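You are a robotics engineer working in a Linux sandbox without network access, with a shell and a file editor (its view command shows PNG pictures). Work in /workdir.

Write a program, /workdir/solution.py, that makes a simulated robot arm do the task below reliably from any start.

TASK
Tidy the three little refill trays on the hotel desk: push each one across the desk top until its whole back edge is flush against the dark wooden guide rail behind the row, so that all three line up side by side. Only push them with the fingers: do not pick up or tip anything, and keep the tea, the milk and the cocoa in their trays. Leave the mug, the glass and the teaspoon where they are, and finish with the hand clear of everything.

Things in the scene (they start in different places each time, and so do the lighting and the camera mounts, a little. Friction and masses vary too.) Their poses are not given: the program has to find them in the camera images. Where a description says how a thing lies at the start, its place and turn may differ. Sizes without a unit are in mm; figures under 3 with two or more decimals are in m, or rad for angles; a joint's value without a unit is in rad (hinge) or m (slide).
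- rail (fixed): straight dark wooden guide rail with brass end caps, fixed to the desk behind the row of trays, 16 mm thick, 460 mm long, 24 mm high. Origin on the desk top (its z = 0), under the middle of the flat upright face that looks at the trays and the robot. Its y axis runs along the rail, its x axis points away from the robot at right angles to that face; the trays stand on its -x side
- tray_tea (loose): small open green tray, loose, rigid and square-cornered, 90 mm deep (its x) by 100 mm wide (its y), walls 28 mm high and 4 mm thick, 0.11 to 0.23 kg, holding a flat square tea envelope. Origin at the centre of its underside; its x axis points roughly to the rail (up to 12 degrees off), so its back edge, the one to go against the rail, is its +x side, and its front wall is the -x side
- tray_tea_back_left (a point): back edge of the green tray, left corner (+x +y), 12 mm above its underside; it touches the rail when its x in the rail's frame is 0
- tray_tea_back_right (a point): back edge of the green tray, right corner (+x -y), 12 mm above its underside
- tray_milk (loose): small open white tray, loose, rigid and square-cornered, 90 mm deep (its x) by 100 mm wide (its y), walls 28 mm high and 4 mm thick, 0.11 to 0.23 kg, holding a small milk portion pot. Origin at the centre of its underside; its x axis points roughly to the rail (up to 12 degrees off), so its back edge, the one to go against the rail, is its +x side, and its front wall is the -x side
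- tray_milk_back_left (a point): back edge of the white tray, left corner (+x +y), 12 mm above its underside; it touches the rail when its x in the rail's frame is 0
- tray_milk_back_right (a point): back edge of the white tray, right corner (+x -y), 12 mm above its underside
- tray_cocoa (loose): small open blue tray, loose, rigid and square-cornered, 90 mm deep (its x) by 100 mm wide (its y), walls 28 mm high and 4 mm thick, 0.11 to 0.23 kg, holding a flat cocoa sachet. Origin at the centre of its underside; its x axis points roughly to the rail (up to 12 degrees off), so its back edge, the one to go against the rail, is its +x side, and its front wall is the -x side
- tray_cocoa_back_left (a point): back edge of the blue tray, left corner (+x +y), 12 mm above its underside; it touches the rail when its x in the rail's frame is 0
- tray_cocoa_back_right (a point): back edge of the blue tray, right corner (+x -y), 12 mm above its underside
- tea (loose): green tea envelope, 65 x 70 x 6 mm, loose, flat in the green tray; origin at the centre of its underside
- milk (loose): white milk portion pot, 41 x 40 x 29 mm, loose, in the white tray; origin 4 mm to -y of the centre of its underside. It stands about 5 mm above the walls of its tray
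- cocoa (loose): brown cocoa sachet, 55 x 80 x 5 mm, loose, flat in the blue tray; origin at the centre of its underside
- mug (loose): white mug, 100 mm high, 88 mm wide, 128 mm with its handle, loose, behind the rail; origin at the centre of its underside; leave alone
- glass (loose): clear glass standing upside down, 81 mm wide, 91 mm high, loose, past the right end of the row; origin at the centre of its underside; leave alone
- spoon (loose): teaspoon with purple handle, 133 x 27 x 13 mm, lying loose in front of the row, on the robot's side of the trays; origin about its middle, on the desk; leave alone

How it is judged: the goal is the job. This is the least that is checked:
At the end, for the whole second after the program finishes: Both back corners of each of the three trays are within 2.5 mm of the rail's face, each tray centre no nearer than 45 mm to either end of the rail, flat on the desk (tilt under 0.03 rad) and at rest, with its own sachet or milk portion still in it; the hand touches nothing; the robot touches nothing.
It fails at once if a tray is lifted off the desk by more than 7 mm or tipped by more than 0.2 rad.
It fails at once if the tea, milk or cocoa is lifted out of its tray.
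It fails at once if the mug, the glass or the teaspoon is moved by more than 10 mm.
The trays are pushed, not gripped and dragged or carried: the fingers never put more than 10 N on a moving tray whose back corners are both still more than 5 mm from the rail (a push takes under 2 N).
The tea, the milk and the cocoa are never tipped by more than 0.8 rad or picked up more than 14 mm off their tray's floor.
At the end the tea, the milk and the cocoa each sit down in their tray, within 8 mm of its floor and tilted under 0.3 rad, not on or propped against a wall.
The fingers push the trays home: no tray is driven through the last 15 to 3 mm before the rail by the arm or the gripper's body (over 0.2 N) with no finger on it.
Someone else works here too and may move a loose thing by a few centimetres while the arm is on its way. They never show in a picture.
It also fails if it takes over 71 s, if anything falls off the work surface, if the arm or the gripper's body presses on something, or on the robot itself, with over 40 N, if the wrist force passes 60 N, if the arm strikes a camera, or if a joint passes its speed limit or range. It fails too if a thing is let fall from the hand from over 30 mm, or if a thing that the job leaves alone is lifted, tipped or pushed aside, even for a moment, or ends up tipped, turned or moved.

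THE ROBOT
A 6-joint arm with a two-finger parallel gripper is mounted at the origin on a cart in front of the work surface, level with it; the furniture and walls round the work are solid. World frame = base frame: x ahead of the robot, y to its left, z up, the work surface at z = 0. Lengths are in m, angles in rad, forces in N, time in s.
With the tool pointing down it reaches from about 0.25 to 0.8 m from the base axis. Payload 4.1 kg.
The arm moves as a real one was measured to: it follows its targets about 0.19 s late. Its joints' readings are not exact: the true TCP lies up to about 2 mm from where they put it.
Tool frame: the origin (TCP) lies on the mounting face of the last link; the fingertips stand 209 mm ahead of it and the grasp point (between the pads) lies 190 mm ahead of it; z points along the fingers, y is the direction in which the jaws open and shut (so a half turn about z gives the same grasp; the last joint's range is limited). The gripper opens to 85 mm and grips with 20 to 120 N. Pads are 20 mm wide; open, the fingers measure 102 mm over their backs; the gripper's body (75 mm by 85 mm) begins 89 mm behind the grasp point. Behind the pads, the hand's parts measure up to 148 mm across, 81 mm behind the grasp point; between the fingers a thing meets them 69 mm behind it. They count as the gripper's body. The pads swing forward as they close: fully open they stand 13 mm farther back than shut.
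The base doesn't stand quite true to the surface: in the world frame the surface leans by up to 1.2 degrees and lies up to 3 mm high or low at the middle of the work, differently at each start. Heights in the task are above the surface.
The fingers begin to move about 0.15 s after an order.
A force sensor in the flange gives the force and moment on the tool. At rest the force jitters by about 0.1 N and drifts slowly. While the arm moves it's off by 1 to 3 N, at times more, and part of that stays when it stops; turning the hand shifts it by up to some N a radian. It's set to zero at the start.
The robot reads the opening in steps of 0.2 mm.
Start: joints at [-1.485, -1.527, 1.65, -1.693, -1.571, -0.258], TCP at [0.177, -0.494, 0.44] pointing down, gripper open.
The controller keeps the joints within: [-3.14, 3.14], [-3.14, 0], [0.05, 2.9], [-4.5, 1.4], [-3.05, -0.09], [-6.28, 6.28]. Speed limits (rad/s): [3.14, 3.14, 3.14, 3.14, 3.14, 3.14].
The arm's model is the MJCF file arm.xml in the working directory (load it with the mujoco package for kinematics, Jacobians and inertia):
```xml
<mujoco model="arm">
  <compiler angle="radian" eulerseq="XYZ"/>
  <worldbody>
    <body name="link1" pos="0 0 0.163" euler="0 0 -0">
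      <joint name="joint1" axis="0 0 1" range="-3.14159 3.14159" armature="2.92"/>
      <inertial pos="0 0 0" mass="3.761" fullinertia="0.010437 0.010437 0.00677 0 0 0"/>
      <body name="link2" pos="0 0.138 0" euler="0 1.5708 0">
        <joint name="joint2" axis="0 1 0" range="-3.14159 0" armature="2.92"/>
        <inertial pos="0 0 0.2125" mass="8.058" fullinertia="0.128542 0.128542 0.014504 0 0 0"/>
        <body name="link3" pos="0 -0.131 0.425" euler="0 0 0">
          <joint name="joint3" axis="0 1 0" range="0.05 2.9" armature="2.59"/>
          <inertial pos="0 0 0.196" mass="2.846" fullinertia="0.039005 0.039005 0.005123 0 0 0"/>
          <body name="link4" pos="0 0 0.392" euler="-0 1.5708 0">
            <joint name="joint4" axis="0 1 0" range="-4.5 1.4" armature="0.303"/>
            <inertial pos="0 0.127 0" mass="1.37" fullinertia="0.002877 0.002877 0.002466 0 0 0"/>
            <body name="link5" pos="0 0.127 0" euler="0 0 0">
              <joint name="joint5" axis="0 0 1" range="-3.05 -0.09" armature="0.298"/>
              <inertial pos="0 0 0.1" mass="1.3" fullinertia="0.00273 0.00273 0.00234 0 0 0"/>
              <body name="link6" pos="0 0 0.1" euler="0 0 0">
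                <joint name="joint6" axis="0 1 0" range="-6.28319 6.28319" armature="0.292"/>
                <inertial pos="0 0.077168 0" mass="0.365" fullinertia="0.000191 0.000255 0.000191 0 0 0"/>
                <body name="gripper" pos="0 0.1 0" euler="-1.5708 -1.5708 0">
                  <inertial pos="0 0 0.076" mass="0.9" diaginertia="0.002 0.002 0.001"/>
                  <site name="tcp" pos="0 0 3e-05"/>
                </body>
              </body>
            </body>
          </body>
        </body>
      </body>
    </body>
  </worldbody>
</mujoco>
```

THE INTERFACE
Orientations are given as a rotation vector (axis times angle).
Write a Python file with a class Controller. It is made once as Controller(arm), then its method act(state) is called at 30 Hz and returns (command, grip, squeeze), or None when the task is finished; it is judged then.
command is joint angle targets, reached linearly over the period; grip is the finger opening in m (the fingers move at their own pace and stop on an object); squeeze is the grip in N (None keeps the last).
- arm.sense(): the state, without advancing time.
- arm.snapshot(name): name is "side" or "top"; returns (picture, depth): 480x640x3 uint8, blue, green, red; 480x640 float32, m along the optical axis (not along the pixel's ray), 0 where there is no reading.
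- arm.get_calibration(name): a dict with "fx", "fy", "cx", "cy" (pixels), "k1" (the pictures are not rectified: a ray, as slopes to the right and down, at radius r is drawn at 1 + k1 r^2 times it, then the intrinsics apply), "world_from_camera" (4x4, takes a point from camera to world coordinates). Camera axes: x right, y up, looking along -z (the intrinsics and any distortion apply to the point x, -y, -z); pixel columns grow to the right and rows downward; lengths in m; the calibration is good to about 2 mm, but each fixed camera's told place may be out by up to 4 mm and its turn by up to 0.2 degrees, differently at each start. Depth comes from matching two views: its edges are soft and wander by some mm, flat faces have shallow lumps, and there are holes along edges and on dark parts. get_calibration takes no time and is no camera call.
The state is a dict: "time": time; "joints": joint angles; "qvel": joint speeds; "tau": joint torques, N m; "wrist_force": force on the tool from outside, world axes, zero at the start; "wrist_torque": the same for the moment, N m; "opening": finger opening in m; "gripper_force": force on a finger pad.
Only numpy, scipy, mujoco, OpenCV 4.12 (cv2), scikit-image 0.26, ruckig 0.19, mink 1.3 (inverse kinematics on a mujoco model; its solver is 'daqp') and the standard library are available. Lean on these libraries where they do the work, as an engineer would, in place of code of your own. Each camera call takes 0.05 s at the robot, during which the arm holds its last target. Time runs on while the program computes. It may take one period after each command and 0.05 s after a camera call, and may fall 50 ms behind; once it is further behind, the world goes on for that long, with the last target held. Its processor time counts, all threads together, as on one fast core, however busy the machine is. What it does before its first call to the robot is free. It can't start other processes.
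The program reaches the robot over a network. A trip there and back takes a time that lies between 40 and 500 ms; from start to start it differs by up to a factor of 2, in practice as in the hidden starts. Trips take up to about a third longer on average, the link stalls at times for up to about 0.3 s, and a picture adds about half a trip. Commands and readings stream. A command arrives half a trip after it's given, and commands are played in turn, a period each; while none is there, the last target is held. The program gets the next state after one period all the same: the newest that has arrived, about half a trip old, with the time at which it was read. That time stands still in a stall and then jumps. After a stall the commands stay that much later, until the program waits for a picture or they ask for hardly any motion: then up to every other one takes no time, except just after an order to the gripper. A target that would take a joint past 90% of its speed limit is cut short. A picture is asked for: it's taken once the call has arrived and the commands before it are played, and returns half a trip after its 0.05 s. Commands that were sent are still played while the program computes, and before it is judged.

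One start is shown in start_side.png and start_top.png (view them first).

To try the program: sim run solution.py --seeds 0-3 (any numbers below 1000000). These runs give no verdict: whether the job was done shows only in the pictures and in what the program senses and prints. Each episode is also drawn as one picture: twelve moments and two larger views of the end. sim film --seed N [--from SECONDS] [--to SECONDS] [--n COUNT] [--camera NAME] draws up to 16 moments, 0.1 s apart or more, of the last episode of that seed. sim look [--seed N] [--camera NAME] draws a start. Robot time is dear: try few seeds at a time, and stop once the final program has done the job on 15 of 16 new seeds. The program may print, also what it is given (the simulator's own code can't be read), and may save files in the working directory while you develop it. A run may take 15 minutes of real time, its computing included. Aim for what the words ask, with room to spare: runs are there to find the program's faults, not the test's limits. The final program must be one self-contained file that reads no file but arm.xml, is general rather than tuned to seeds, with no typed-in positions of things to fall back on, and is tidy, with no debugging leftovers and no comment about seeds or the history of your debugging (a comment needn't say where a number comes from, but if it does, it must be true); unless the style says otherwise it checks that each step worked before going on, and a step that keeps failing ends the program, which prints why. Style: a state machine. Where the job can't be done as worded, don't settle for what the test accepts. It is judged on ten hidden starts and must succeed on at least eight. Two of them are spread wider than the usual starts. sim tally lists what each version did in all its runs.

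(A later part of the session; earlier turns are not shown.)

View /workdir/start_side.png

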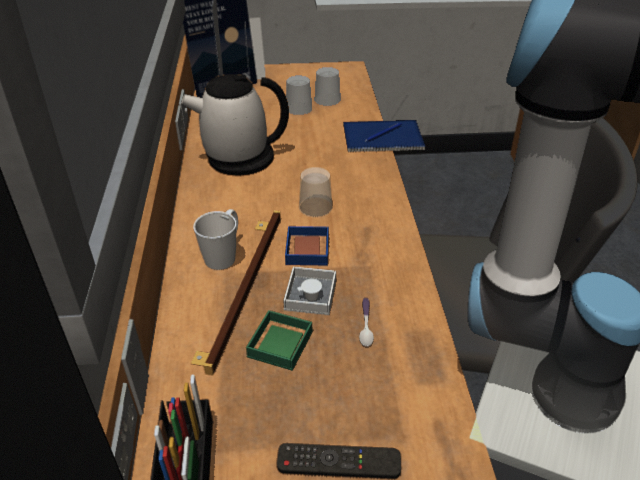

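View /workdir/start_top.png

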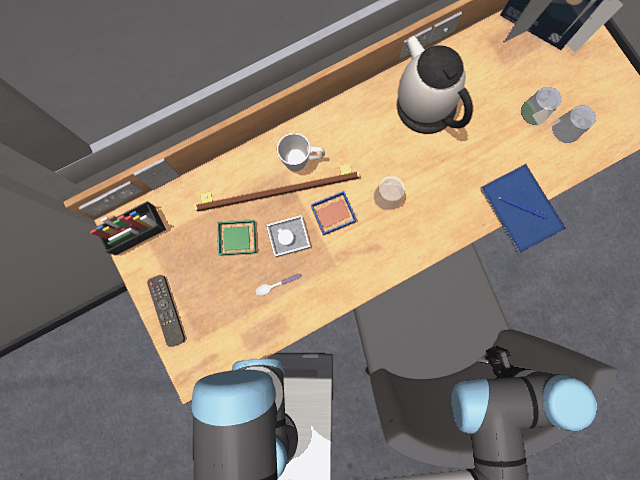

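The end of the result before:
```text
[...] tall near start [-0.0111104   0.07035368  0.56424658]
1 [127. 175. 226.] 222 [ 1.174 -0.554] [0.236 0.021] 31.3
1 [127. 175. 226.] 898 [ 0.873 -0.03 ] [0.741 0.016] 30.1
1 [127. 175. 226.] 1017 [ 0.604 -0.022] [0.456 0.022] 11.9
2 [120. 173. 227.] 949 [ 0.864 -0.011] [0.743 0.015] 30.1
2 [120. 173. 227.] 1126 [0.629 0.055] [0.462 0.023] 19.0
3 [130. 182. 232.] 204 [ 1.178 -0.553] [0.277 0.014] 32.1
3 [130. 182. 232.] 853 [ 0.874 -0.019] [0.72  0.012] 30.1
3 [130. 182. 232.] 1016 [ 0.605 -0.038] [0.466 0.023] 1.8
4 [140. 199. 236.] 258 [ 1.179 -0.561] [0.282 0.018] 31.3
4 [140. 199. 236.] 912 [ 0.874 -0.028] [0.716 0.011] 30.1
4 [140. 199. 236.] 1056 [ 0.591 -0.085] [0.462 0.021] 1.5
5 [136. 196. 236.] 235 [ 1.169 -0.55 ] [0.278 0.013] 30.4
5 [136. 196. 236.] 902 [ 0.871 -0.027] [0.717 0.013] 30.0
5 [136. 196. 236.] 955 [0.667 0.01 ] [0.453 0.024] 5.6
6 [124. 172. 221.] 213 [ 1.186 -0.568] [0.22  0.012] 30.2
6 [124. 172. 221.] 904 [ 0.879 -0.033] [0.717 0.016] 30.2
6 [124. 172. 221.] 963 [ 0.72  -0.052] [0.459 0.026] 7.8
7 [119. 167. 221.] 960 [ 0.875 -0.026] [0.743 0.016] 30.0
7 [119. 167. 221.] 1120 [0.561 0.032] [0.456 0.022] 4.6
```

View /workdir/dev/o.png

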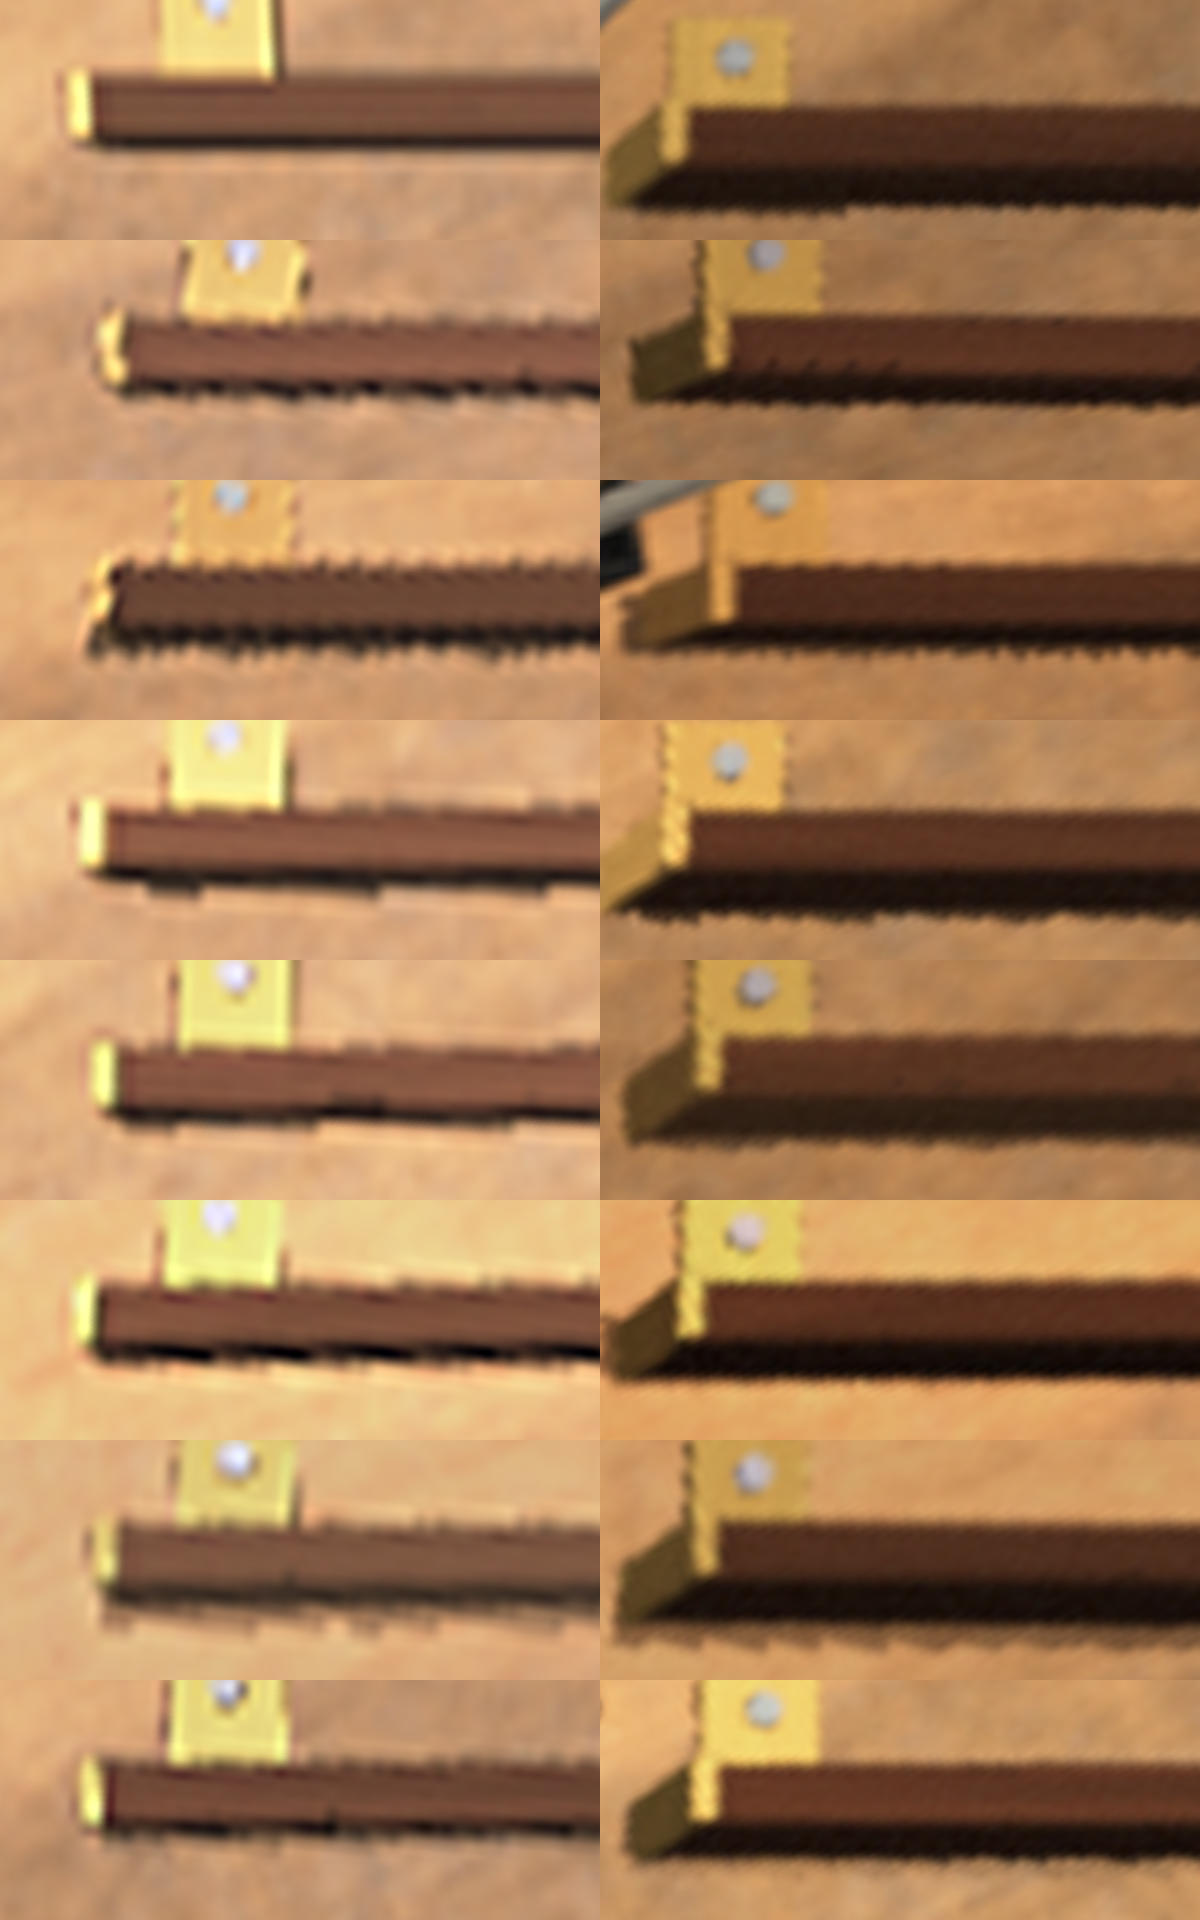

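```bash
cd /workdir; cat > dev/p1.py <<'E'
"""Push three refill trays flush against a guide rail.

Both cameras are registered to the rail, so the trays are measured relative to
it whatever the error of the camera mounts. The hand points down with its
fingers apart and pushes a tray's front wall with the sides of both pads, which
squares the tray. The last millimetres are made slowly, until the wrist feels
the rail. Controller is the state machine that runs the job.

Unless stated otherwise, poses are in the rail's frame: x towards and through
the rail's face, y along it, z up from the desk. A tray's pose is (x, y, yaw);
the hand's is (x, y, z, yaw) of the point midway between the fingertips.
"""
from collections import namedtuple

import cv2
import mink
import mujoco
import numpy as np
from ruckig import InputParameter, Ruckig, Synchronization, Trajectory
from scipy.optimize import minimize

cv2.setNumThreads(1)

PERIOD = 1 / 30
TIME_LIMIT = 71.0

# The things on the desk.
TRAYS = ("tea", "milk", "cocoa")
TRAY_DEPTH, TRAY_WIDTH, TRAY_HEIGHT, TRAY_WALL = 0.090, 0.100, 0.028, 0.004
RAIL_LENGTH, RAIL_THICKNESS, RAIL_HEIGHT, RAIL_CAP = 0.460, 0.016, 0.024, 0.003
DESK_HEIGHT_RANGE = 0.003

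# The plan view in which trays are searched for.
CELL = 0.002
GRID_X = np.arange(-0.300, 0.030, CELL)
GRID_Y = np.arange(-0.340, 0.340, CELL)
SEARCH_YAWS = np.radians(np.arange(-35, 36, 5))
MIN_VISIBLE = 0.35
MIN_MATCH = 0.5


class Failure(Exception):
    """The job cannot go on; the message says why."""


# ---------------------------------------------------------------- geometry

def turn(yaw):
    c, s = np.cos(yaw), np.sin(yaw)
    return np.array([[c, -s], [s, c]])


def frame(x, y, z, yaw):
    matrix = np.eye(4)
    matrix[:2, :2] = turn(yaw)
    matrix[:3, 3] = x, y, z
    return matrix


def transform(matrix, points):
    return points @ matrix[:3, :3].T + matrix[:3, 3]


def at_height(points, z):
    return np.concatenate([points, np.full(points.shape[:-1] + (1,), z)], axis=-1)


def rectangle(pose, depth=TRAY_DEPTH, width=TRAY_WIDTH):
    """Corners, anticlockwise from the back right one."""
    corners = np.array([[1, -1], [1, 1], [-1, 1], [-1, -1]]) * [depth / 2, width / 2]
    return corners @ turn(pose[-1]).T + pose[:2]


def rail_gaps(pose):
    """Distances of a tray's two back corners from the rail's face."""
    return -rectangle(pose)[:2, 0]


def separation(a, b):
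    """Gap between two rectangles, negative if they overlap."""
    axes = np.vstack([np.diff(a[:3], axis=0), np.diff(b[:3], axis=0)])
    axes /= np.linalg.norm(axes, axis=1, keepdims=True)
    on_a, on_b = a @ axes.T, b @ axes.T
    return np.maximum(on_a.min(0) - on_b.max(0), on_b.min(0) - on_a.max(0)).max()


def climb(score, start, steps):
    """The local maximum of score near start, a planar pose."""
    steps = np.asarray(steps)
    result = minimize(lambda d: -score(start + d * steps), np.zeros(3), method="Nelder-Mead",
                      options={"initial_simplex": np.vstack([np.zeros(3), np.eye(3)]) - 0.25,
                               "xatol": 0.03, "fatol": np.inf, "maxfev": 120})
    return start + result.x * steps


# -------------------------------------------------------------- perception

def sample(image, pixels):
    """Bilinear look-up; zero outside the picture."""
    pixels = pixels.astype(np.float32)
    values = cv2.remap(image, pixels if pixels.ndim == 3 else pixels[None], None, cv2.INTER_LINEAR)
    return values if pixels.ndim == 3 else values[0]


class Camera:
    """A fixed camera, placed in whichever frame it has last been moved to."""

    def __init__(self, calibration):
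        self.focal = np.array([calibration["fx"], calibration["fy"]])
        self.centre = np.array([calibration["cx"], calibration["cy"]])
        self.k1 = calibration["k1"]
        drawn = (np.dstack(np.meshgrid(np.arange(640), np.arange(480))) - self.centre) / self.focal
        slopes = drawn
        for _ in range(4):
            slopes = drawn / (1 + self.k1 * (slopes ** 2).sum(-1, keepdims=True))
        self.rays = at_height(slopes * [1, -1], -1.0).astype(np.float32)
        self.pose = np.array(calibration["world_from_camera"])
        self.inverse = np.linalg.inv(self.pose)

    def move_to(self, new_frame):
        """Express the camera in new_frame, which is given in the present frame."""
        self.inverse = self.inverse @ new_frame
        self.pose = np.linalg.inv(self.inverse)

    def points(self, depth):
        points = cv2.transform(self.rays * depth[..., None], self.pose[:3])
        points[depth <= 0] = np.nan
        return points

    def pixels(self, points):
        local = transform(self.inverse, points)
        slopes = local[..., :2] * [-1, 1] / local[..., 2:]
        drawn = slopes * (1 + self.k1 * (slopes ** 2).sum(-1, keepdims=True))
        return drawn * self.focal + self.centre

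    def on_plane(self, points, z):
        """Where the sight lines through points cross the level z."""
        eye = self.pose[:3, 3]
        return eye[:2] + (points[..., :2] - eye[:2]) * (eye[2] - z) / (eye[2] - points[..., 2:])

    def tray_outline(self, pose):
        """A tray's silhouette at the level of its rim, anticlockwise."""
        rim = rectangle(pose)
        corners = np.vstack([rim, self.on_plane(at_height(rim, 0.0), TRAY_HEIGHT)])
        return corners[cv2.convexHull(corners.astype(np.float32), returnPoints=False)[:, 0]]


class View:
    """One picture, with colours relative to the desk's and a mask of what can be trusted."""

    def __init__(self, camera, picture, depth, hand_boxes=()):
        self.camera = camera
        self.points = camera.points(depth)
        sparse = self.points[::4, ::4]
        desk = (np.abs(sparse) < [0.3, 0.3, 0.02]).all(-1)
        if desk.sum() < 200:
            raise Failure("a camera does not see the desk")
        self.points[..., 2] -= np.median(sparse[desk][:, 2])
        self.colour = picture.astype(np.float32) / np.median(picture[::4, ::4][desk], axis=0).astype(np.float32)

        height = self.points[..., 2]
        hidden = ((height > 0.05) | (height < -0.03)).astype(np.uint8)
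        hidden |= cv2.morphologyEx((depth <= 0).astype(np.uint8), cv2.MORPH_OPEN, np.ones((5, 5)))
        hidden = cv2.dilate(hidden, np.ones((7, 7)))
        for box in hand_boxes:
            cv2.fillConvexPoly(hidden, cv2.convexHull(camera.pixels(box).round().astype(np.int32)), 1)
        self.visible = (1 - hidden).astype(np.float32)

    def sample(self, image, points):
        return sample(image, self.camera.pixels(points))


def fit_desk(points):
    """Slopes and height (a, b, c) of the plane z = a x + b y + c within the arm's reach."""
    points = points[::3, ::3].reshape(-1, 3)
    reach = np.hypot(points[:, 0], points[:, 1])
    points = points[(np.abs(points[:, 2]) < 0.03) & (points[:, 0] > 0.25) & (reach < 0.85)].astype(float)
    if len(points) < 500:
        raise Failure("the desk is not in view")
    design = at_height(points[:, :2], 1.0)
    keep = np.ones(len(points), bool)
    for tolerance in (0.012, 0.008, 0.005, 0.005, 0.005):
        plane = np.linalg.lstsq(design[keep], points[keep, 2], rcond=None)[0]
        keep = np.abs(design @ plane - points[:, 2]) < tolerance
    return plane


def find_rail(points, picture, plane):
    """Rough world pose (x, y, yaw) of the dark, low strip that has the rail's length."""
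    height = points[..., 2] - points[..., :2] @ plane[:2] - plane[2]
    green, red = picture[..., 1].astype(float), picture[..., 2].astype(float)
    desk_red = np.median(red[np.abs(height) < 0.003])
    wood = (height > 0.008) & (height < 0.04) & (red < 0.75 * desk_red) & (red > 1.25 * green)
    joined = cv2.morphologyEx(wood.astype(np.uint8), cv2.MORPH_CLOSE, np.ones((3, 3)))
    _, labels, stats, _ = cv2.connectedComponentsWithStats(joined)
    strips = []
    for label in np.flatnonzero(stats[1:, cv2.CC_STAT_AREA] > 300) + 1:
        xy = points[(labels == label) & wood][:, :2].astype(float)
        along = np.linalg.eigh(np.cov(xy.T))[1][:, 1]
        yaw = np.arctan(-along[0] / along[1])
        low, high = np.percentile(xy @ turn(yaw), [0.5, 99.5], axis=0)
        thickness, length = high - low
        if thickness < 2.5 * RAIL_THICKNESS and abs(length - RAIL_LENGTH) < 0.04:
            origin = turn(yaw) @ ((low + high) / 2 - [RAIL_THICKNESS / 2, 0])
            strips.append((abs(length - RAIL_LENGTH), np.array([*origin, yaw])))
    if not strips:
        raise Failure("the rail is not in view")
    return min(strips, key=lambda strip: strip[0])[1]


def fit_rail(view):
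    """Pose of the rail near the frame's origin, from its long edges and its end caps."""
    brightness = cv2.GaussianBlur(view.colour[..., 1] + view.colour[..., 2], (0, 0), 0.6)
    half, step = RAIL_LENGTH / 2 - RAIL_CAP, 0.0015
    along, across = np.linspace(-0.9 * half, 0.9 * half, 90), np.linspace(0.003, RAIL_THICKNESS - 0.003, 10)
    faces_camera = view.camera.pose[0, 3] < 0
    near, far = (0.0, RAIL_HEIGHT) if faces_camera else (RAIL_HEIGHT, 0.0)
    edges = [(0.0, along, near, (-1, 0, 0)), (RAIL_THICKNESS, along, far, (1, 0, 0)),
             (across, half, RAIL_HEIGHT, (0, 1, 0)), (across, -half, RAIL_HEIGHT, (0, -1, 0))]
    points = [np.column_stack(np.broadcast_arrays(x, y, z)) for x, y, z, _ in edges]
    normals = np.vstack([np.tile(edge[3], (len(p), 1)) for edge, p in zip(edges, points)])
    points = np.vstack(points)
    probes = np.stack([points + step * normals, points - step * normals])
    weights = view.sample(view.visible, points)

    def contrast(pose):
        outside, inside = view.sample(brightness, transform(frame(pose[0], pose[1], 0, pose[2]), probes))
        return weights @ (outside - inside) / weights.sum()

    shifts = np.arange(-0.020, 0.021, 0.002)
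    pose = max((np.array([x, 0, yaw]) for x in shifts for yaw in (-0.012, 0, 0.012)), key=contrast)
    pose = max((pose + [0, y, 0] for y in shifts), key=contrast)
    pose = climb(contrast, pose, (0.001, 0.002, 0.005))
    if not contrast(pose) > 0.25:
        raise Failure("the rail's edges cannot be made out")
    return pose


def register(cameras, shots):
    """Move each camera to the rail's frame as it sees it; return that frame in the world."""
    clouds = {name: cameras[name].points(depth) for name, (_, depth) in shots.items()}
    planes = {name: fit_desk(cloud) for name, cloud in clouds.items()}
    x, y, yaw = find_rail(clouds["top"], shots["top"][0], planes["top"])

    # Depth gives the desk's lean well but its height poorly: that is drawn towards the nominal zero.
    plane = np.mean(list(planes.values()), axis=0)
    origin = np.array([x, y])
    middle = origin - turn(yaw)[:, 0] * TRAY_DEPTH
    level = np.clip(0.3 * (plane[:2] @ middle + plane[2]), -DESK_HEIGHT_RANGE, DESK_HEIGHT_RANGE)
    rough = frame(x, y, level + plane[:2] @ (origin - middle), yaw)
    rough[:3, :3] = cv2.Rodrigues(np.array([plane[1], -plane[0], 0.0]))[0] @ rough[:3, :3]

    fits = []
    for name, camera in cameras.items():
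        camera.move_to(rough)
        x, y, yaw = fit_rail(View(camera, *shots[name]))
        camera.move_to(frame(x, y, 0, yaw))
        fits.append((x, y, yaw))
    x, y, yaw = np.mean(fits, axis=0)
    return rough @ frame(x, y, 0, yaw)


def ramp(value, low, high):
    return np.clip((value - low) / (high - low), 0, 1)


def tray_evidence(view):
    """Plan views at rim level, one per tray: +1 for its colour, -1 for another, 0 where hidden."""
    grid = at_height(np.dstack(np.meshgrid(GRID_X, GRID_Y, indexing="ij")), TRAY_HEIGHT)
    pixels = view.camera.pixels(grid)
    colour, visible = sample(view.colour, pixels), sample(view.visible, pixels)
    total = colour.sum(-1)
    blue, green, red = np.moveaxis(colour, -1, 0) / (total + 0.05)
    likeness = {
        "tea": ramp(green - red, 0.04, 0.12) * ramp(green - blue, -0.06, -0.02),
        "milk": (ramp(blue - red, 0.06, 0.12) * ramp(blue - red, 0.36, 0.30)
                 * ramp(blue - green, 0.01, 0.04) * ramp(total, 0.9, 1.4)),
        "cocoa": ramp(blue - red, 0.16, 0.32) * ramp(blue - green, 0.08, 0.18),
    }
    return {name: (2 * value - 1) * visible for name, value in likeness.items()}, visible


def tray_template(camera, pose, size):
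    """Plan view of a tray: positive on its walls, negative just outside its silhouette."""
    def filled(polygon):
        mask = np.zeros((size, size), np.uint8)
        cells = (polygon - pose[:2])[:, ::-1] / CELL + size // 2
        return cv2.fillConvexPoly(mask, (16 * cells).round().astype(np.int32), 1, shift=4)

    inner = rectangle(pose, TRAY_DEPTH - 3 * TRAY_WALL, TRAY_WIDTH - 3 * TRAY_WALL)
    body = filled(camera.tray_outline(pose))
    floor = filled(inner) & filled(camera.on_plane(at_height(inner, TRAY_WALL), TRAY_HEIGHT))
    walls, around = body - floor, cv2.dilate(body, np.ones((7, 7))) - body
    return (walls / walls.sum() - around / around.sum()).astype(np.float32) / 2


def search_tray(layers, near, reach):
    """Best match (pose, quality, share seen) within reach of near, over (camera, evidence, visible) layers."""
    half = 50
    rows = np.flatnonzero((np.abs(GRID_X - near[0]) <= reach) & (GRID_X < 0.005 - TRAY_DEPTH / 2))
    columns = np.flatnonzero(np.abs(GRID_Y - near[1]) <= reach)

    def window(image):
        return np.pad(image, half)[rows[0]:rows[-1] + 2 * half + 1, columns[0]:columns[-1] + 2 * half + 1]

    windows = [(camera, window(evidence), window(visible)) for camera, evidence, visible in layers]
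    matches = []
    for yaw in SEARCH_YAWS:
        templates = [tray_template(camera, np.array([*near[:2], yaw]), 2 * half + 1) for camera, _, _ in windows]
        score = sum(cv2.matchTemplate(w[1], t, cv2.TM_CCORR) for w, t in zip(windows, templates))
        i, j = np.unravel_index(score.argmax(), score.shape)
        seen = [(w[2][i:i + 2 * half + 1, j:j + 2 * half + 1] * np.abs(t)).sum() for w, t in zip(windows, templates)]
        matches.append((score[i, j], np.array([GRID_X[rows[i]], GRID_Y[columns[j]], yaw]), seen))
    score, pose, seen = max(matches, key=lambda match: match[0])
    return pose, score / max(sum(seen), 1e-6), max(seen)


def fit_tray(views, name, pose, neighbours):
    """Refine a pose on the silhouette's edges, in a colour difference that desk and shadow lack."""
    channel = 1 if name == "tea" else 0
    fractions = np.linspace(0.08, 0.92, 16)[:, None, None]
    terms = []
    for view in views:
        camera = view.camera
        corners = camera.tray_outline(pose)
        sides = np.roll(corners, -1, axis=0) - corners
        lengths = np.linalg.norm(sides, axis=1)
        edge = (corners + fractions * sides).reshape(-1, 2)
        normals = np.tile(sides[:, ::-1] * [1, -1] / lengths[:, None], (len(fractions), 1))
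        weights = np.tile(lengths, len(fractions)) * view.sample(view.visible, at_height(edge, TRAY_HEIGHT))
        for other in neighbours:
            outline = camera.tray_outline(other).astype(np.float32)
            weights *= [cv2.pointPolygonTest(outline, tuple(point), True) < -0.005 for point in edge]
        probes = at_height(np.stack([edge + 0.0015 * normals, edge - 0.0015 * normals]) - pose[:2], 0.0)
        tint = cv2.GaussianBlur(view.colour[..., channel] - view.colour[..., 2], (0, 0), 0.6)
        terms.append((view, tint, probes, weights))

    def contrast(trial):
        placed = frame(trial[0], trial[1], TRAY_HEIGHT, trial[2] - pose[2])
        return sum(weights @ np.diff(view.sample(tint, transform(placed, probes)), axis=0)[0]
                   for view, tint, probes, weights in terms)

    return climb(contrast, pose, (0.002, 0.002, 0.04))


def locate_trays(views, known):
    """Poses of the trays that show well enough; known holds their last poses, if any."""
    plans = [(view.camera, *tray_evidence(view)) for view in views]
    rough = {}
    for name in TRAYS:
        layers = [(camera, evidence[name], visible) for camera, evidence, visible in plans]
        near = known[name] if name in known else search_tray(layers, (GRID_X.mean(), 0.0), np.inf)[0]
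        pose, quality, seen = search_tray(layers, near, 0.08)
        locate_trays.dbg[name] = (quality, seen)
        if quality > MIN_MATCH and seen > MIN_VISIBLE:
            rough[name] = pose
    everything = {**known, **rough}
    return {name: fit_tray(views, name, pose, [p for other, p in everything.items() if other != name])
            for name, pose in rough.items()}
locate_trays.dbg={}
E
cat > dev/t1.py <<'E'
import sys,pickle,glob,time
sys.path.insert(0,'dev')
from p1 import *
import p1
np.set_printoptions(suppress=True,precision=1,linewidth=150)
def f(p): return np.array([p[0]*1e3,p[1]*1e3,np.degrees(p[2])])
o=p1.fit_rail
def fr(v):
    p=o(v);print('   railfit',f(p),round(np.degrees(p[2]),2));return p
p1.fit_rail=fr
rows=[]
for i,fn in enumerate(sorted(glob.glob('data/g*.pkl'))):
    d=pickle.load(open(fn,'rb'))
    cams={n:Camera(d[n+'_cal']) for n in('top','side')};shots={n:d[n][0] for n in cams}
    t=time.process_time();W=register(cams,shots);t1=time.process_time()
    vs=[View(cams[n],*shots[n]) for n in cams]
    T=locate_trays(vs,{});t2=time.process_time();dbg=dict(locate_trays.dbg)
    print(i,W[:3,3]*1e3,round(t1-t,2),round(t2-t1,2))
    A=locate_trays(vs[:1],T);da=dict(locate_trays.dbg);t=time.process_time();B=locate_trays(vs[1:],T);db=dict(locate_trays.dbg);print('  side only',time.process_time()-t)
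    for n in TRAYS: print('  ',n,f(T[n]),f(A[n]-T[n]) if n in A else None,f(B[n]-T[n]) if n in B else None,'q',[round(float(x[n][0]),2) for x in(dbg,da,db)],rail_gaps(T[n])*1e3)
    row=[]
    for v in vs:
        X,Y=np.mgrid[.03:-.17:-.0006,.26:-.26:-.0006]
        im=sample(shots['top' if v is vs[0] else 'side'][0],v.camera.pixels(at_height(np.dstack([X,Y]),TRAY_HEIGHT)))
        px=lambda p:(16*np.c_[(.26-p[:,1])/.0006,(.03-p[:,0])/.0006]).round().astype('i4')
        for n in T: cv2.polylines(im,[px(v.camera.tray_outline(T[n]))],True,(0,0,255),1,shift=4)
        r=v.camera.on_plane(at_height(rectangle(np.array([.008,0,0]),.016,.454),.024),.028);cv2.polylines(im,[px(r)],True,(255,255,0),1,shift=4)
        row.append(im)
    rows.append(np.hstack(row))
cv2.imwrite('dev/o.png',np.vstack(rows[:5]))
E
python dev/t1.py
```

View /workdir/dev/o.png

```text
   railfit [ 3.1  1.  -0.1] -0.1
   railfit [-4.6  3.2 -0. ] -0.01
0 [552.5  31.6   1.4] 0.08 0.98
  side only 0.3745291810000002
   tea [-107.7    7.5    5.1] None [-0.1  1.1 -0.1] q [0.56, 0.39, 0.76] [58.4 67.4]
   milk [-94.6 147.6 -11.4] [-0.5 -1.   0.1] [0.3 0.6 0.3] q [0.89, 0.9, 0.94] [60.4 40.5]
   cocoa [ -92.1 -147.8   -7.2] [-0.3 -0.5 -0.5] [0.1 2.9 0.4] q [0.71, 0.63, 0.84] [53.8 41.2]
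   railfit [ 0.8 -0.5 -0.2] -0.19
   railfit [ 1.5 -0.9 -0.3] -0.34
1 [600.3 -29.9   2.2] 0.07 0.92
  side only 0.4079401040000006
Traceback (most recent call last):
  File "/workdir/dev/t1.py", line 20, in <module>
    for n in TRAYS: print('  ',n,f(T[n]),f(A[n]-T[n]) if n in A else None,f(B[n]-T[n]) if n in B else None,'q',[round(float(x[n][0]),2) for x in(dbg,da,db)],rail_gaps(T[n])*1e3)
                                   ~^^^
KeyError: 'tea'
```

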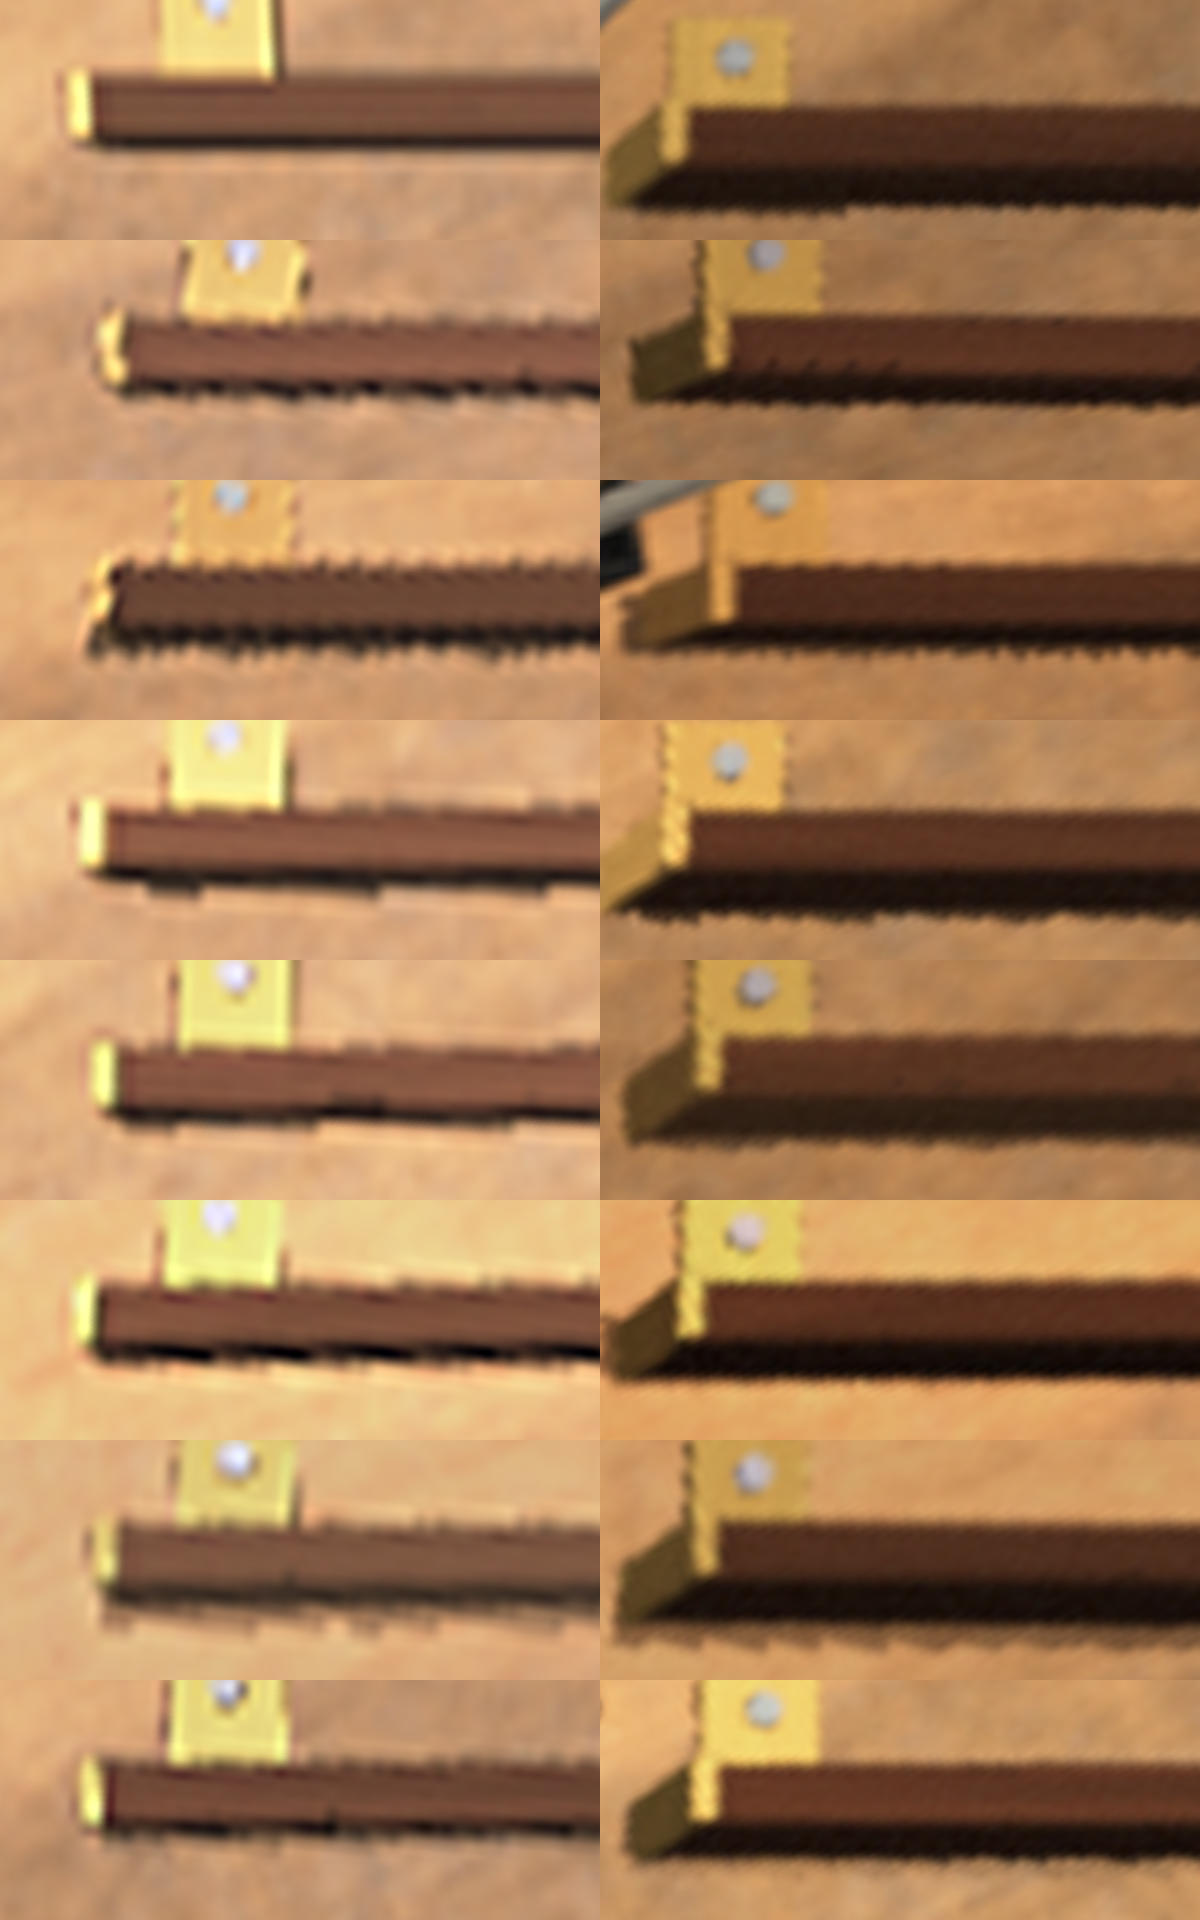

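```bash
cd /workdir; cat > dev/t2.py <<'E'
import sys,pickle,glob,time
sys.path.insert(0,'dev')
from p1 import *
rows=[]
for i,fn in enumerate(sorted(glob.glob('data/g*.pkl'))):
    d=pickle.load(open(fn,'rb'))
    cams={n:Camera(d[n+'_cal']) for n in('top','side')};shots={n:d[n][0] for n in cams}
    W=register(cams,shots);row=[]
    for n in cams:
        v=View(cams[n],*shots[n]);e,vis=tray_evidence(v)
        px=v.camera.pixels(at_height(np.dstack(np.meshgrid(GRID_X, GRID_Y, indexing="ij")), TRAY_HEIGHT))
        c=sample(v.colour,px);ch=c/(c.sum(-1,keepdims=True)+.05)
        row+=[np.clip((ch-1/3)*900+128,0,255)[::-1,::-1][:110,40:-40],((np.dstack([e['cocoa'],e['tea'],e['milk']])+1)*127)[::-1,::-1][:110,40:-40]]
    rows.append(np.hstack(row))
cv2.imwrite('dev/o.png',cv2.resize(np.vstack(rows).astype('u1'),None,fx=1.9,fy=1.9))
E
python dev/t2.py
```

View /workdir/dev/o.png

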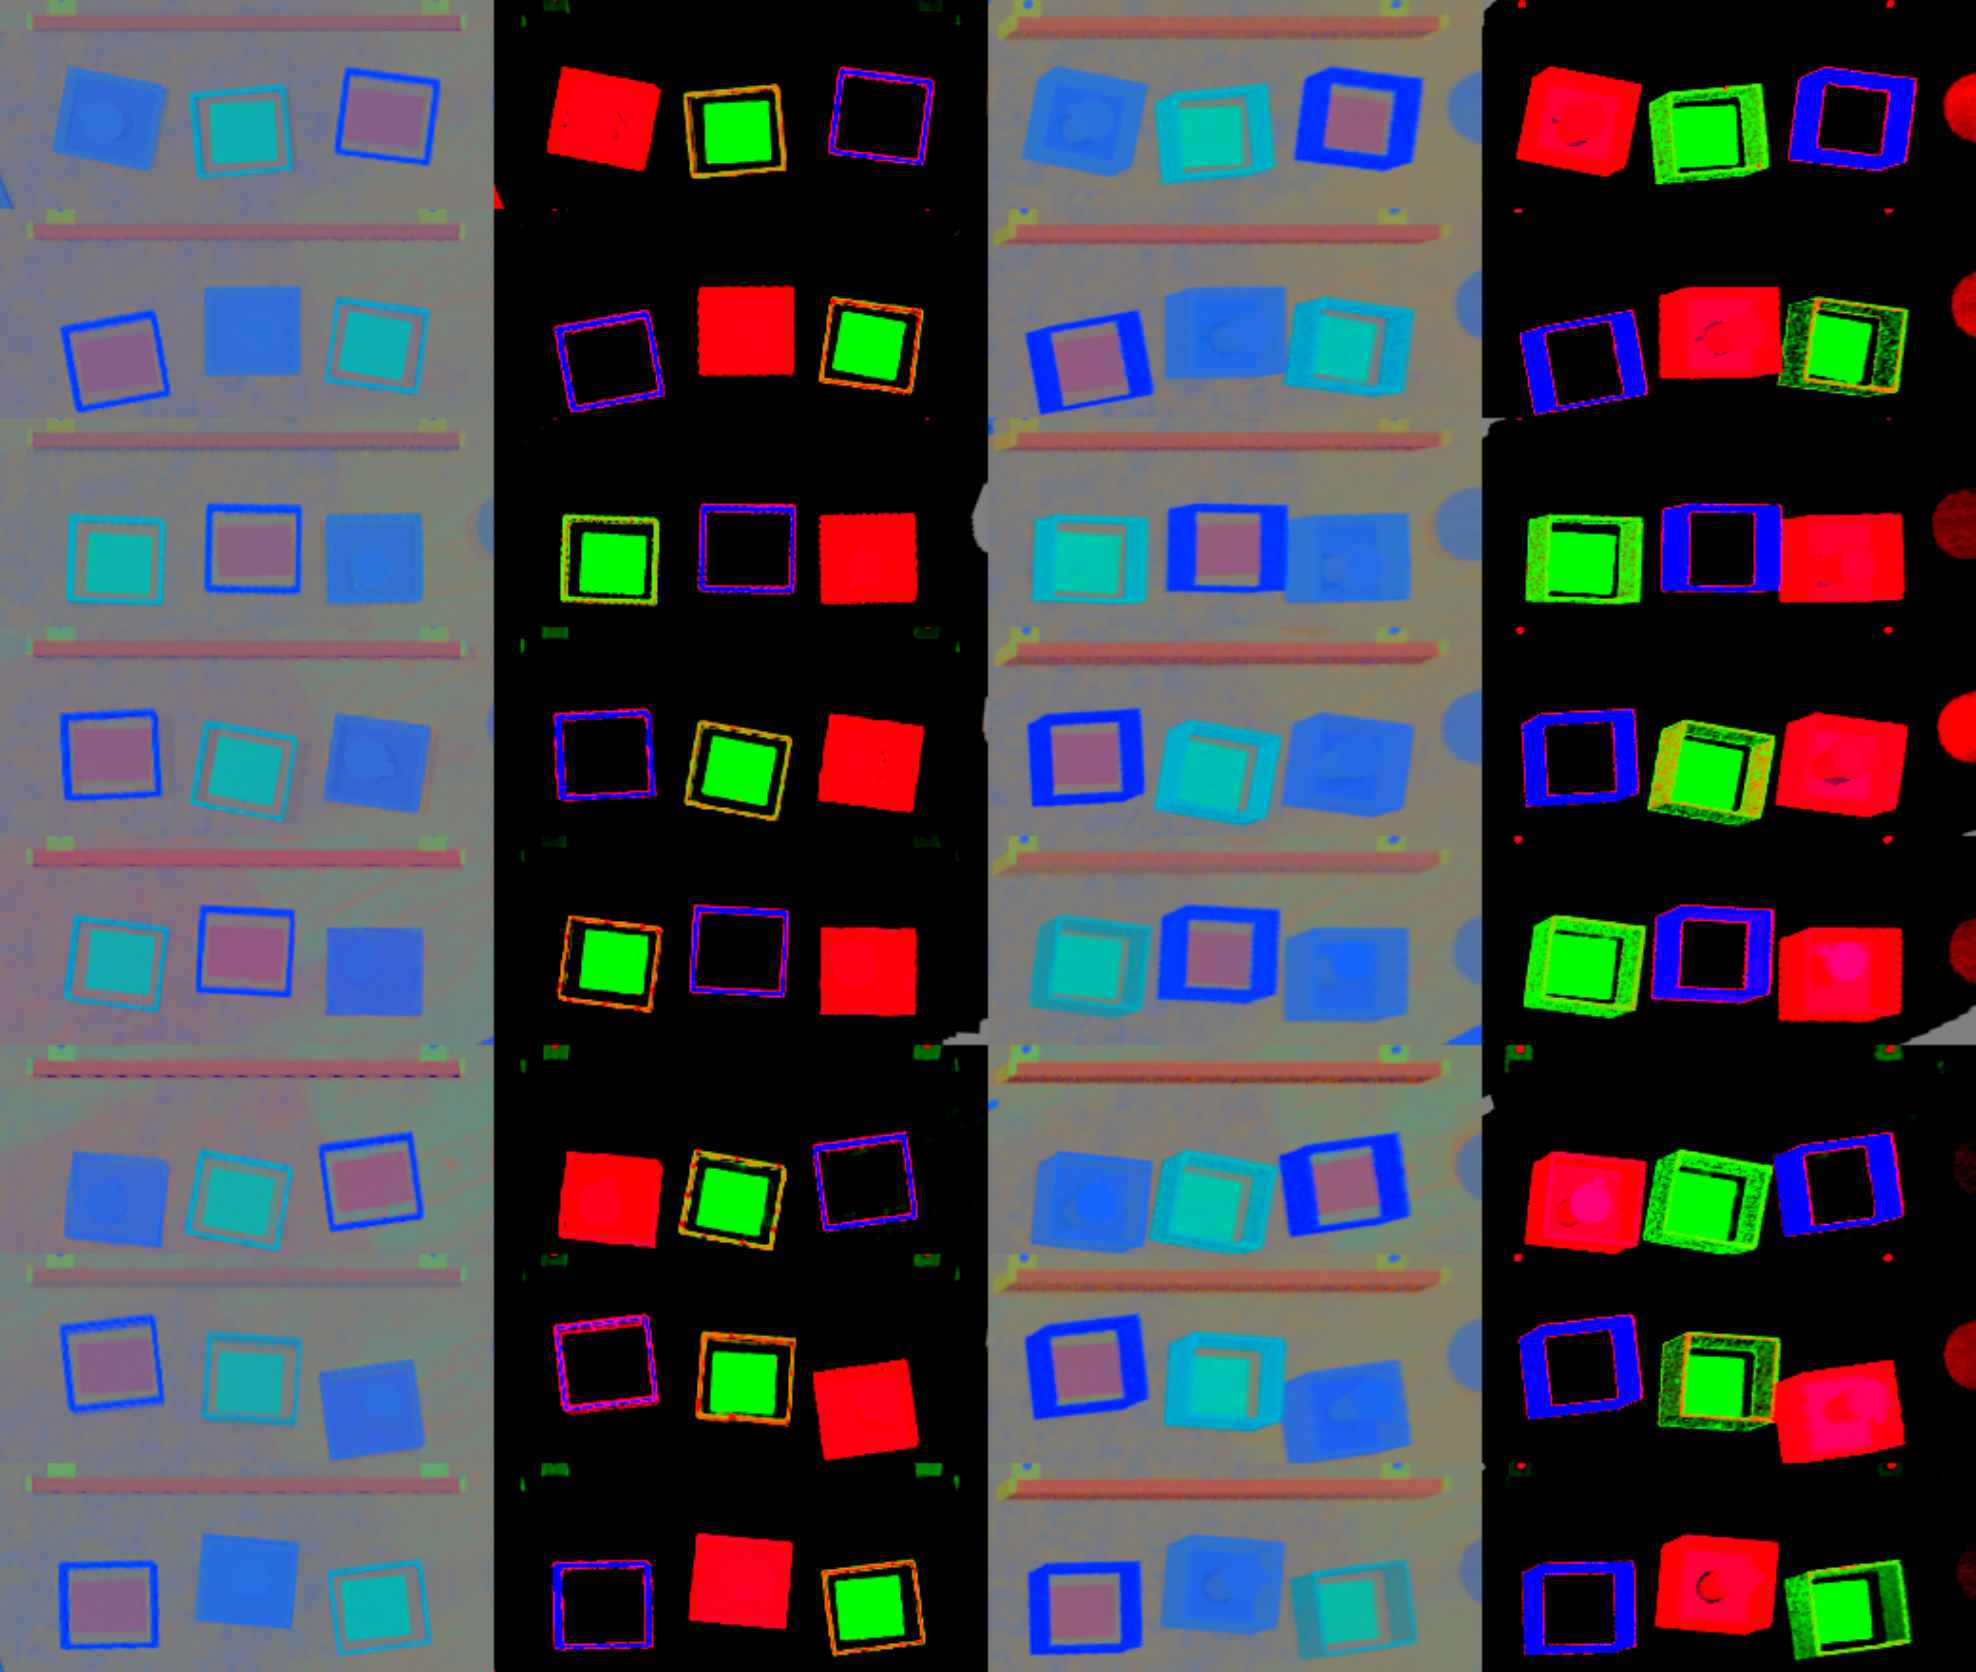

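```bash
cd /workdir; cat > dev/t3.py <<'E'
import sys,pickle,glob,time
sys.path.insert(0,'dev')
from p1 import *
import p1
p1.MIN_MATCH=0.1
np.set_printoptions(suppress=True,precision=2,linewidth=170)
for i,fn in enumerate(sorted(glob.glob('data/g*.pkl'))):
    d=pickle.load(open(fn,'rb'))
    cams={n:Camera(d[n+'_cal']) for n in('top','side')};shots={n:d[n][0] for n in cams}
    W=register(cams,shots);vs=[View(cams[n],*shots[n]) for n in cams];T=locate_trays(vs,{})
    for k,v in enumerate(vs):
        s=''
        for n,p in T.items():
            R=rectangle(p,.086,.096);t=np.linspace(0,1,30)[:,None,None];E=(R+t*(np.roll(R,1,0)-R)).reshape(-1,2)
            c=v.sample(v.colour,np.vstack([at_height(E,.027),at_height(E,.024)]));b,g,r=(c/(c.sum(-1,keepdims=True)+.05)).T
            s+=f' {n} br{np.percentile(b-r,[10,50,90])} ratio{np.percentile((g-r)/(b-r),[10,50,90])}'
        print(i,k,s)
E
python dev/t3.py
```

```text
0 0  tea br[0.12 0.15 0.18] ratio[0.78 0.8  0.82] milk br[0.16 0.18 0.19] ratio[0.38 0.4  0.41] cocoa br[0.32 0.37 0.46] ratio[0.25 0.28 0.3 ]
0 1  tea br[0.12 0.24 0.26] ratio[0.89 0.92 0.96] milk br[0.18 0.19 0.19] ratio[0.42 0.42 0.43] cocoa br[0.1  0.42 0.53] ratio[0.12 0.25 0.28]
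1 0  tea br[0.16 0.21 0.26] ratio[0.78 0.8  0.81] milk br[0.17 0.18 0.19] ratio[0.38 0.39 0.4 ] cocoa br[0.29 0.36 0.41] ratio[0.24 0.26 0.28]
1 1  tea br[0.1  0.22 0.26] ratio[0.83 0.86 0.92] milk br[0.17 0.19 0.2 ] ratio[0.38 0.39 0.4 ] cocoa br[0.32 0.51 0.55] ratio[0.19 0.25 0.26]
2 0  tea br[0.15 0.18 0.21] ratio[0.87 0.89 0.9 ] milk br[0.18 0.19 0.2 ] ratio[0.4  0.43 0.45] cocoa br[0.29 0.39 0.46] ratio[0.28 0.31 0.32]
2 1  tea br[0.18 0.24 0.25] ratio[0.9  0.92 0.95] milk br[0.17 0.2  0.22] ratio[0.39 0.41 0.43] cocoa br[0.34 0.48 0.52] ratio[0.23 0.27 0.29]
3 0  tea br[0.12 0.16 0.2 ] ratio[0.79 0.82 0.83] milk br[0.15 0.18 0.19] ratio[0.35 0.36 0.37] cocoa br[0.25 0.33 0.4 ] ratio[0.22 0.25 0.29]
3 1  tea br[0.11 0.24 0.26] ratio[0.86 0.88 0.93] milk br[0.15 0.2  0.21] ratio[0.35 0.36 0.37] cocoa br[0.41 0.53 0.55] ratio[0.22 0.25 0.26]
4 0  tea br[0.13 0.18 0.21] ratio[0.68 0.77 0.79] milk br[0.16 0.18 0.2 ] ratio[0.26 0.3  0.31] cocoa br[0.33 0.4  0.45] ratio[0.22 0.29 0.3 ]
4 1  tea br[0.13 0.21 0.22] ratio[0.85 0.88 0.92] milk br[0.14 0.2  0.22] ratio[0.38 0.4  0.42] cocoa br[0.26 0.42 0.47] ratio[0.2  0.25 0.26]
5 0  tea br[0.16 0.19 0.23] ratio[0.74 0.83 0.85] milk br[0.14 0.18 0.21] ratio[0.32 0.34 0.37] cocoa br[0.34 0.42 0.49] ratio[0.25 0.28 0.3 ]
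5 1  tea br[0.14 0.24 0.25] ratio[0.9  0.92 0.96] milk br[0.21 0.23 0.24] ratio[0.36 0.38 0.4 ] cocoa br[0.26 0.46 0.53] ratio[0.18 0.26 0.27]
6 0  tea br[0.15 0.18 0.22] ratio[0.72 0.77 0.78] milk br[0.16 0.19 0.2 ] ratio[0.34 0.35 0.38] cocoa br[0.24 0.29 0.35] ratio[0.22 0.25 0.28]
6 1  tea br[0.17 0.26 0.27] ratio[0.83 0.86 0.92] milk br[0.14 0.2  0.22] ratio[0.36 0.38 0.39] cocoa br[0.36 0.49 0.54] ratio[0.2  0.25 0.26]
7 0  tea br[0.19 0.23 0.26] ratio[0.78 0.8  0.81] milk br[0.19 0.2  0.21] ratio[0.36 0.39 0.41] cocoa br[0.37 0.43 0.49] ratio[0.28 0.3  0.32]
7 1  tea br[0.11 0.18 0.21] ratio[0.84 0.86 0.92] milk br[0.18 0.2  0.21] ratio[0.38 0.39 0.41] cocoa br[0.45 0.51 0.53] ratio[0.25 0.27 0.28]
```

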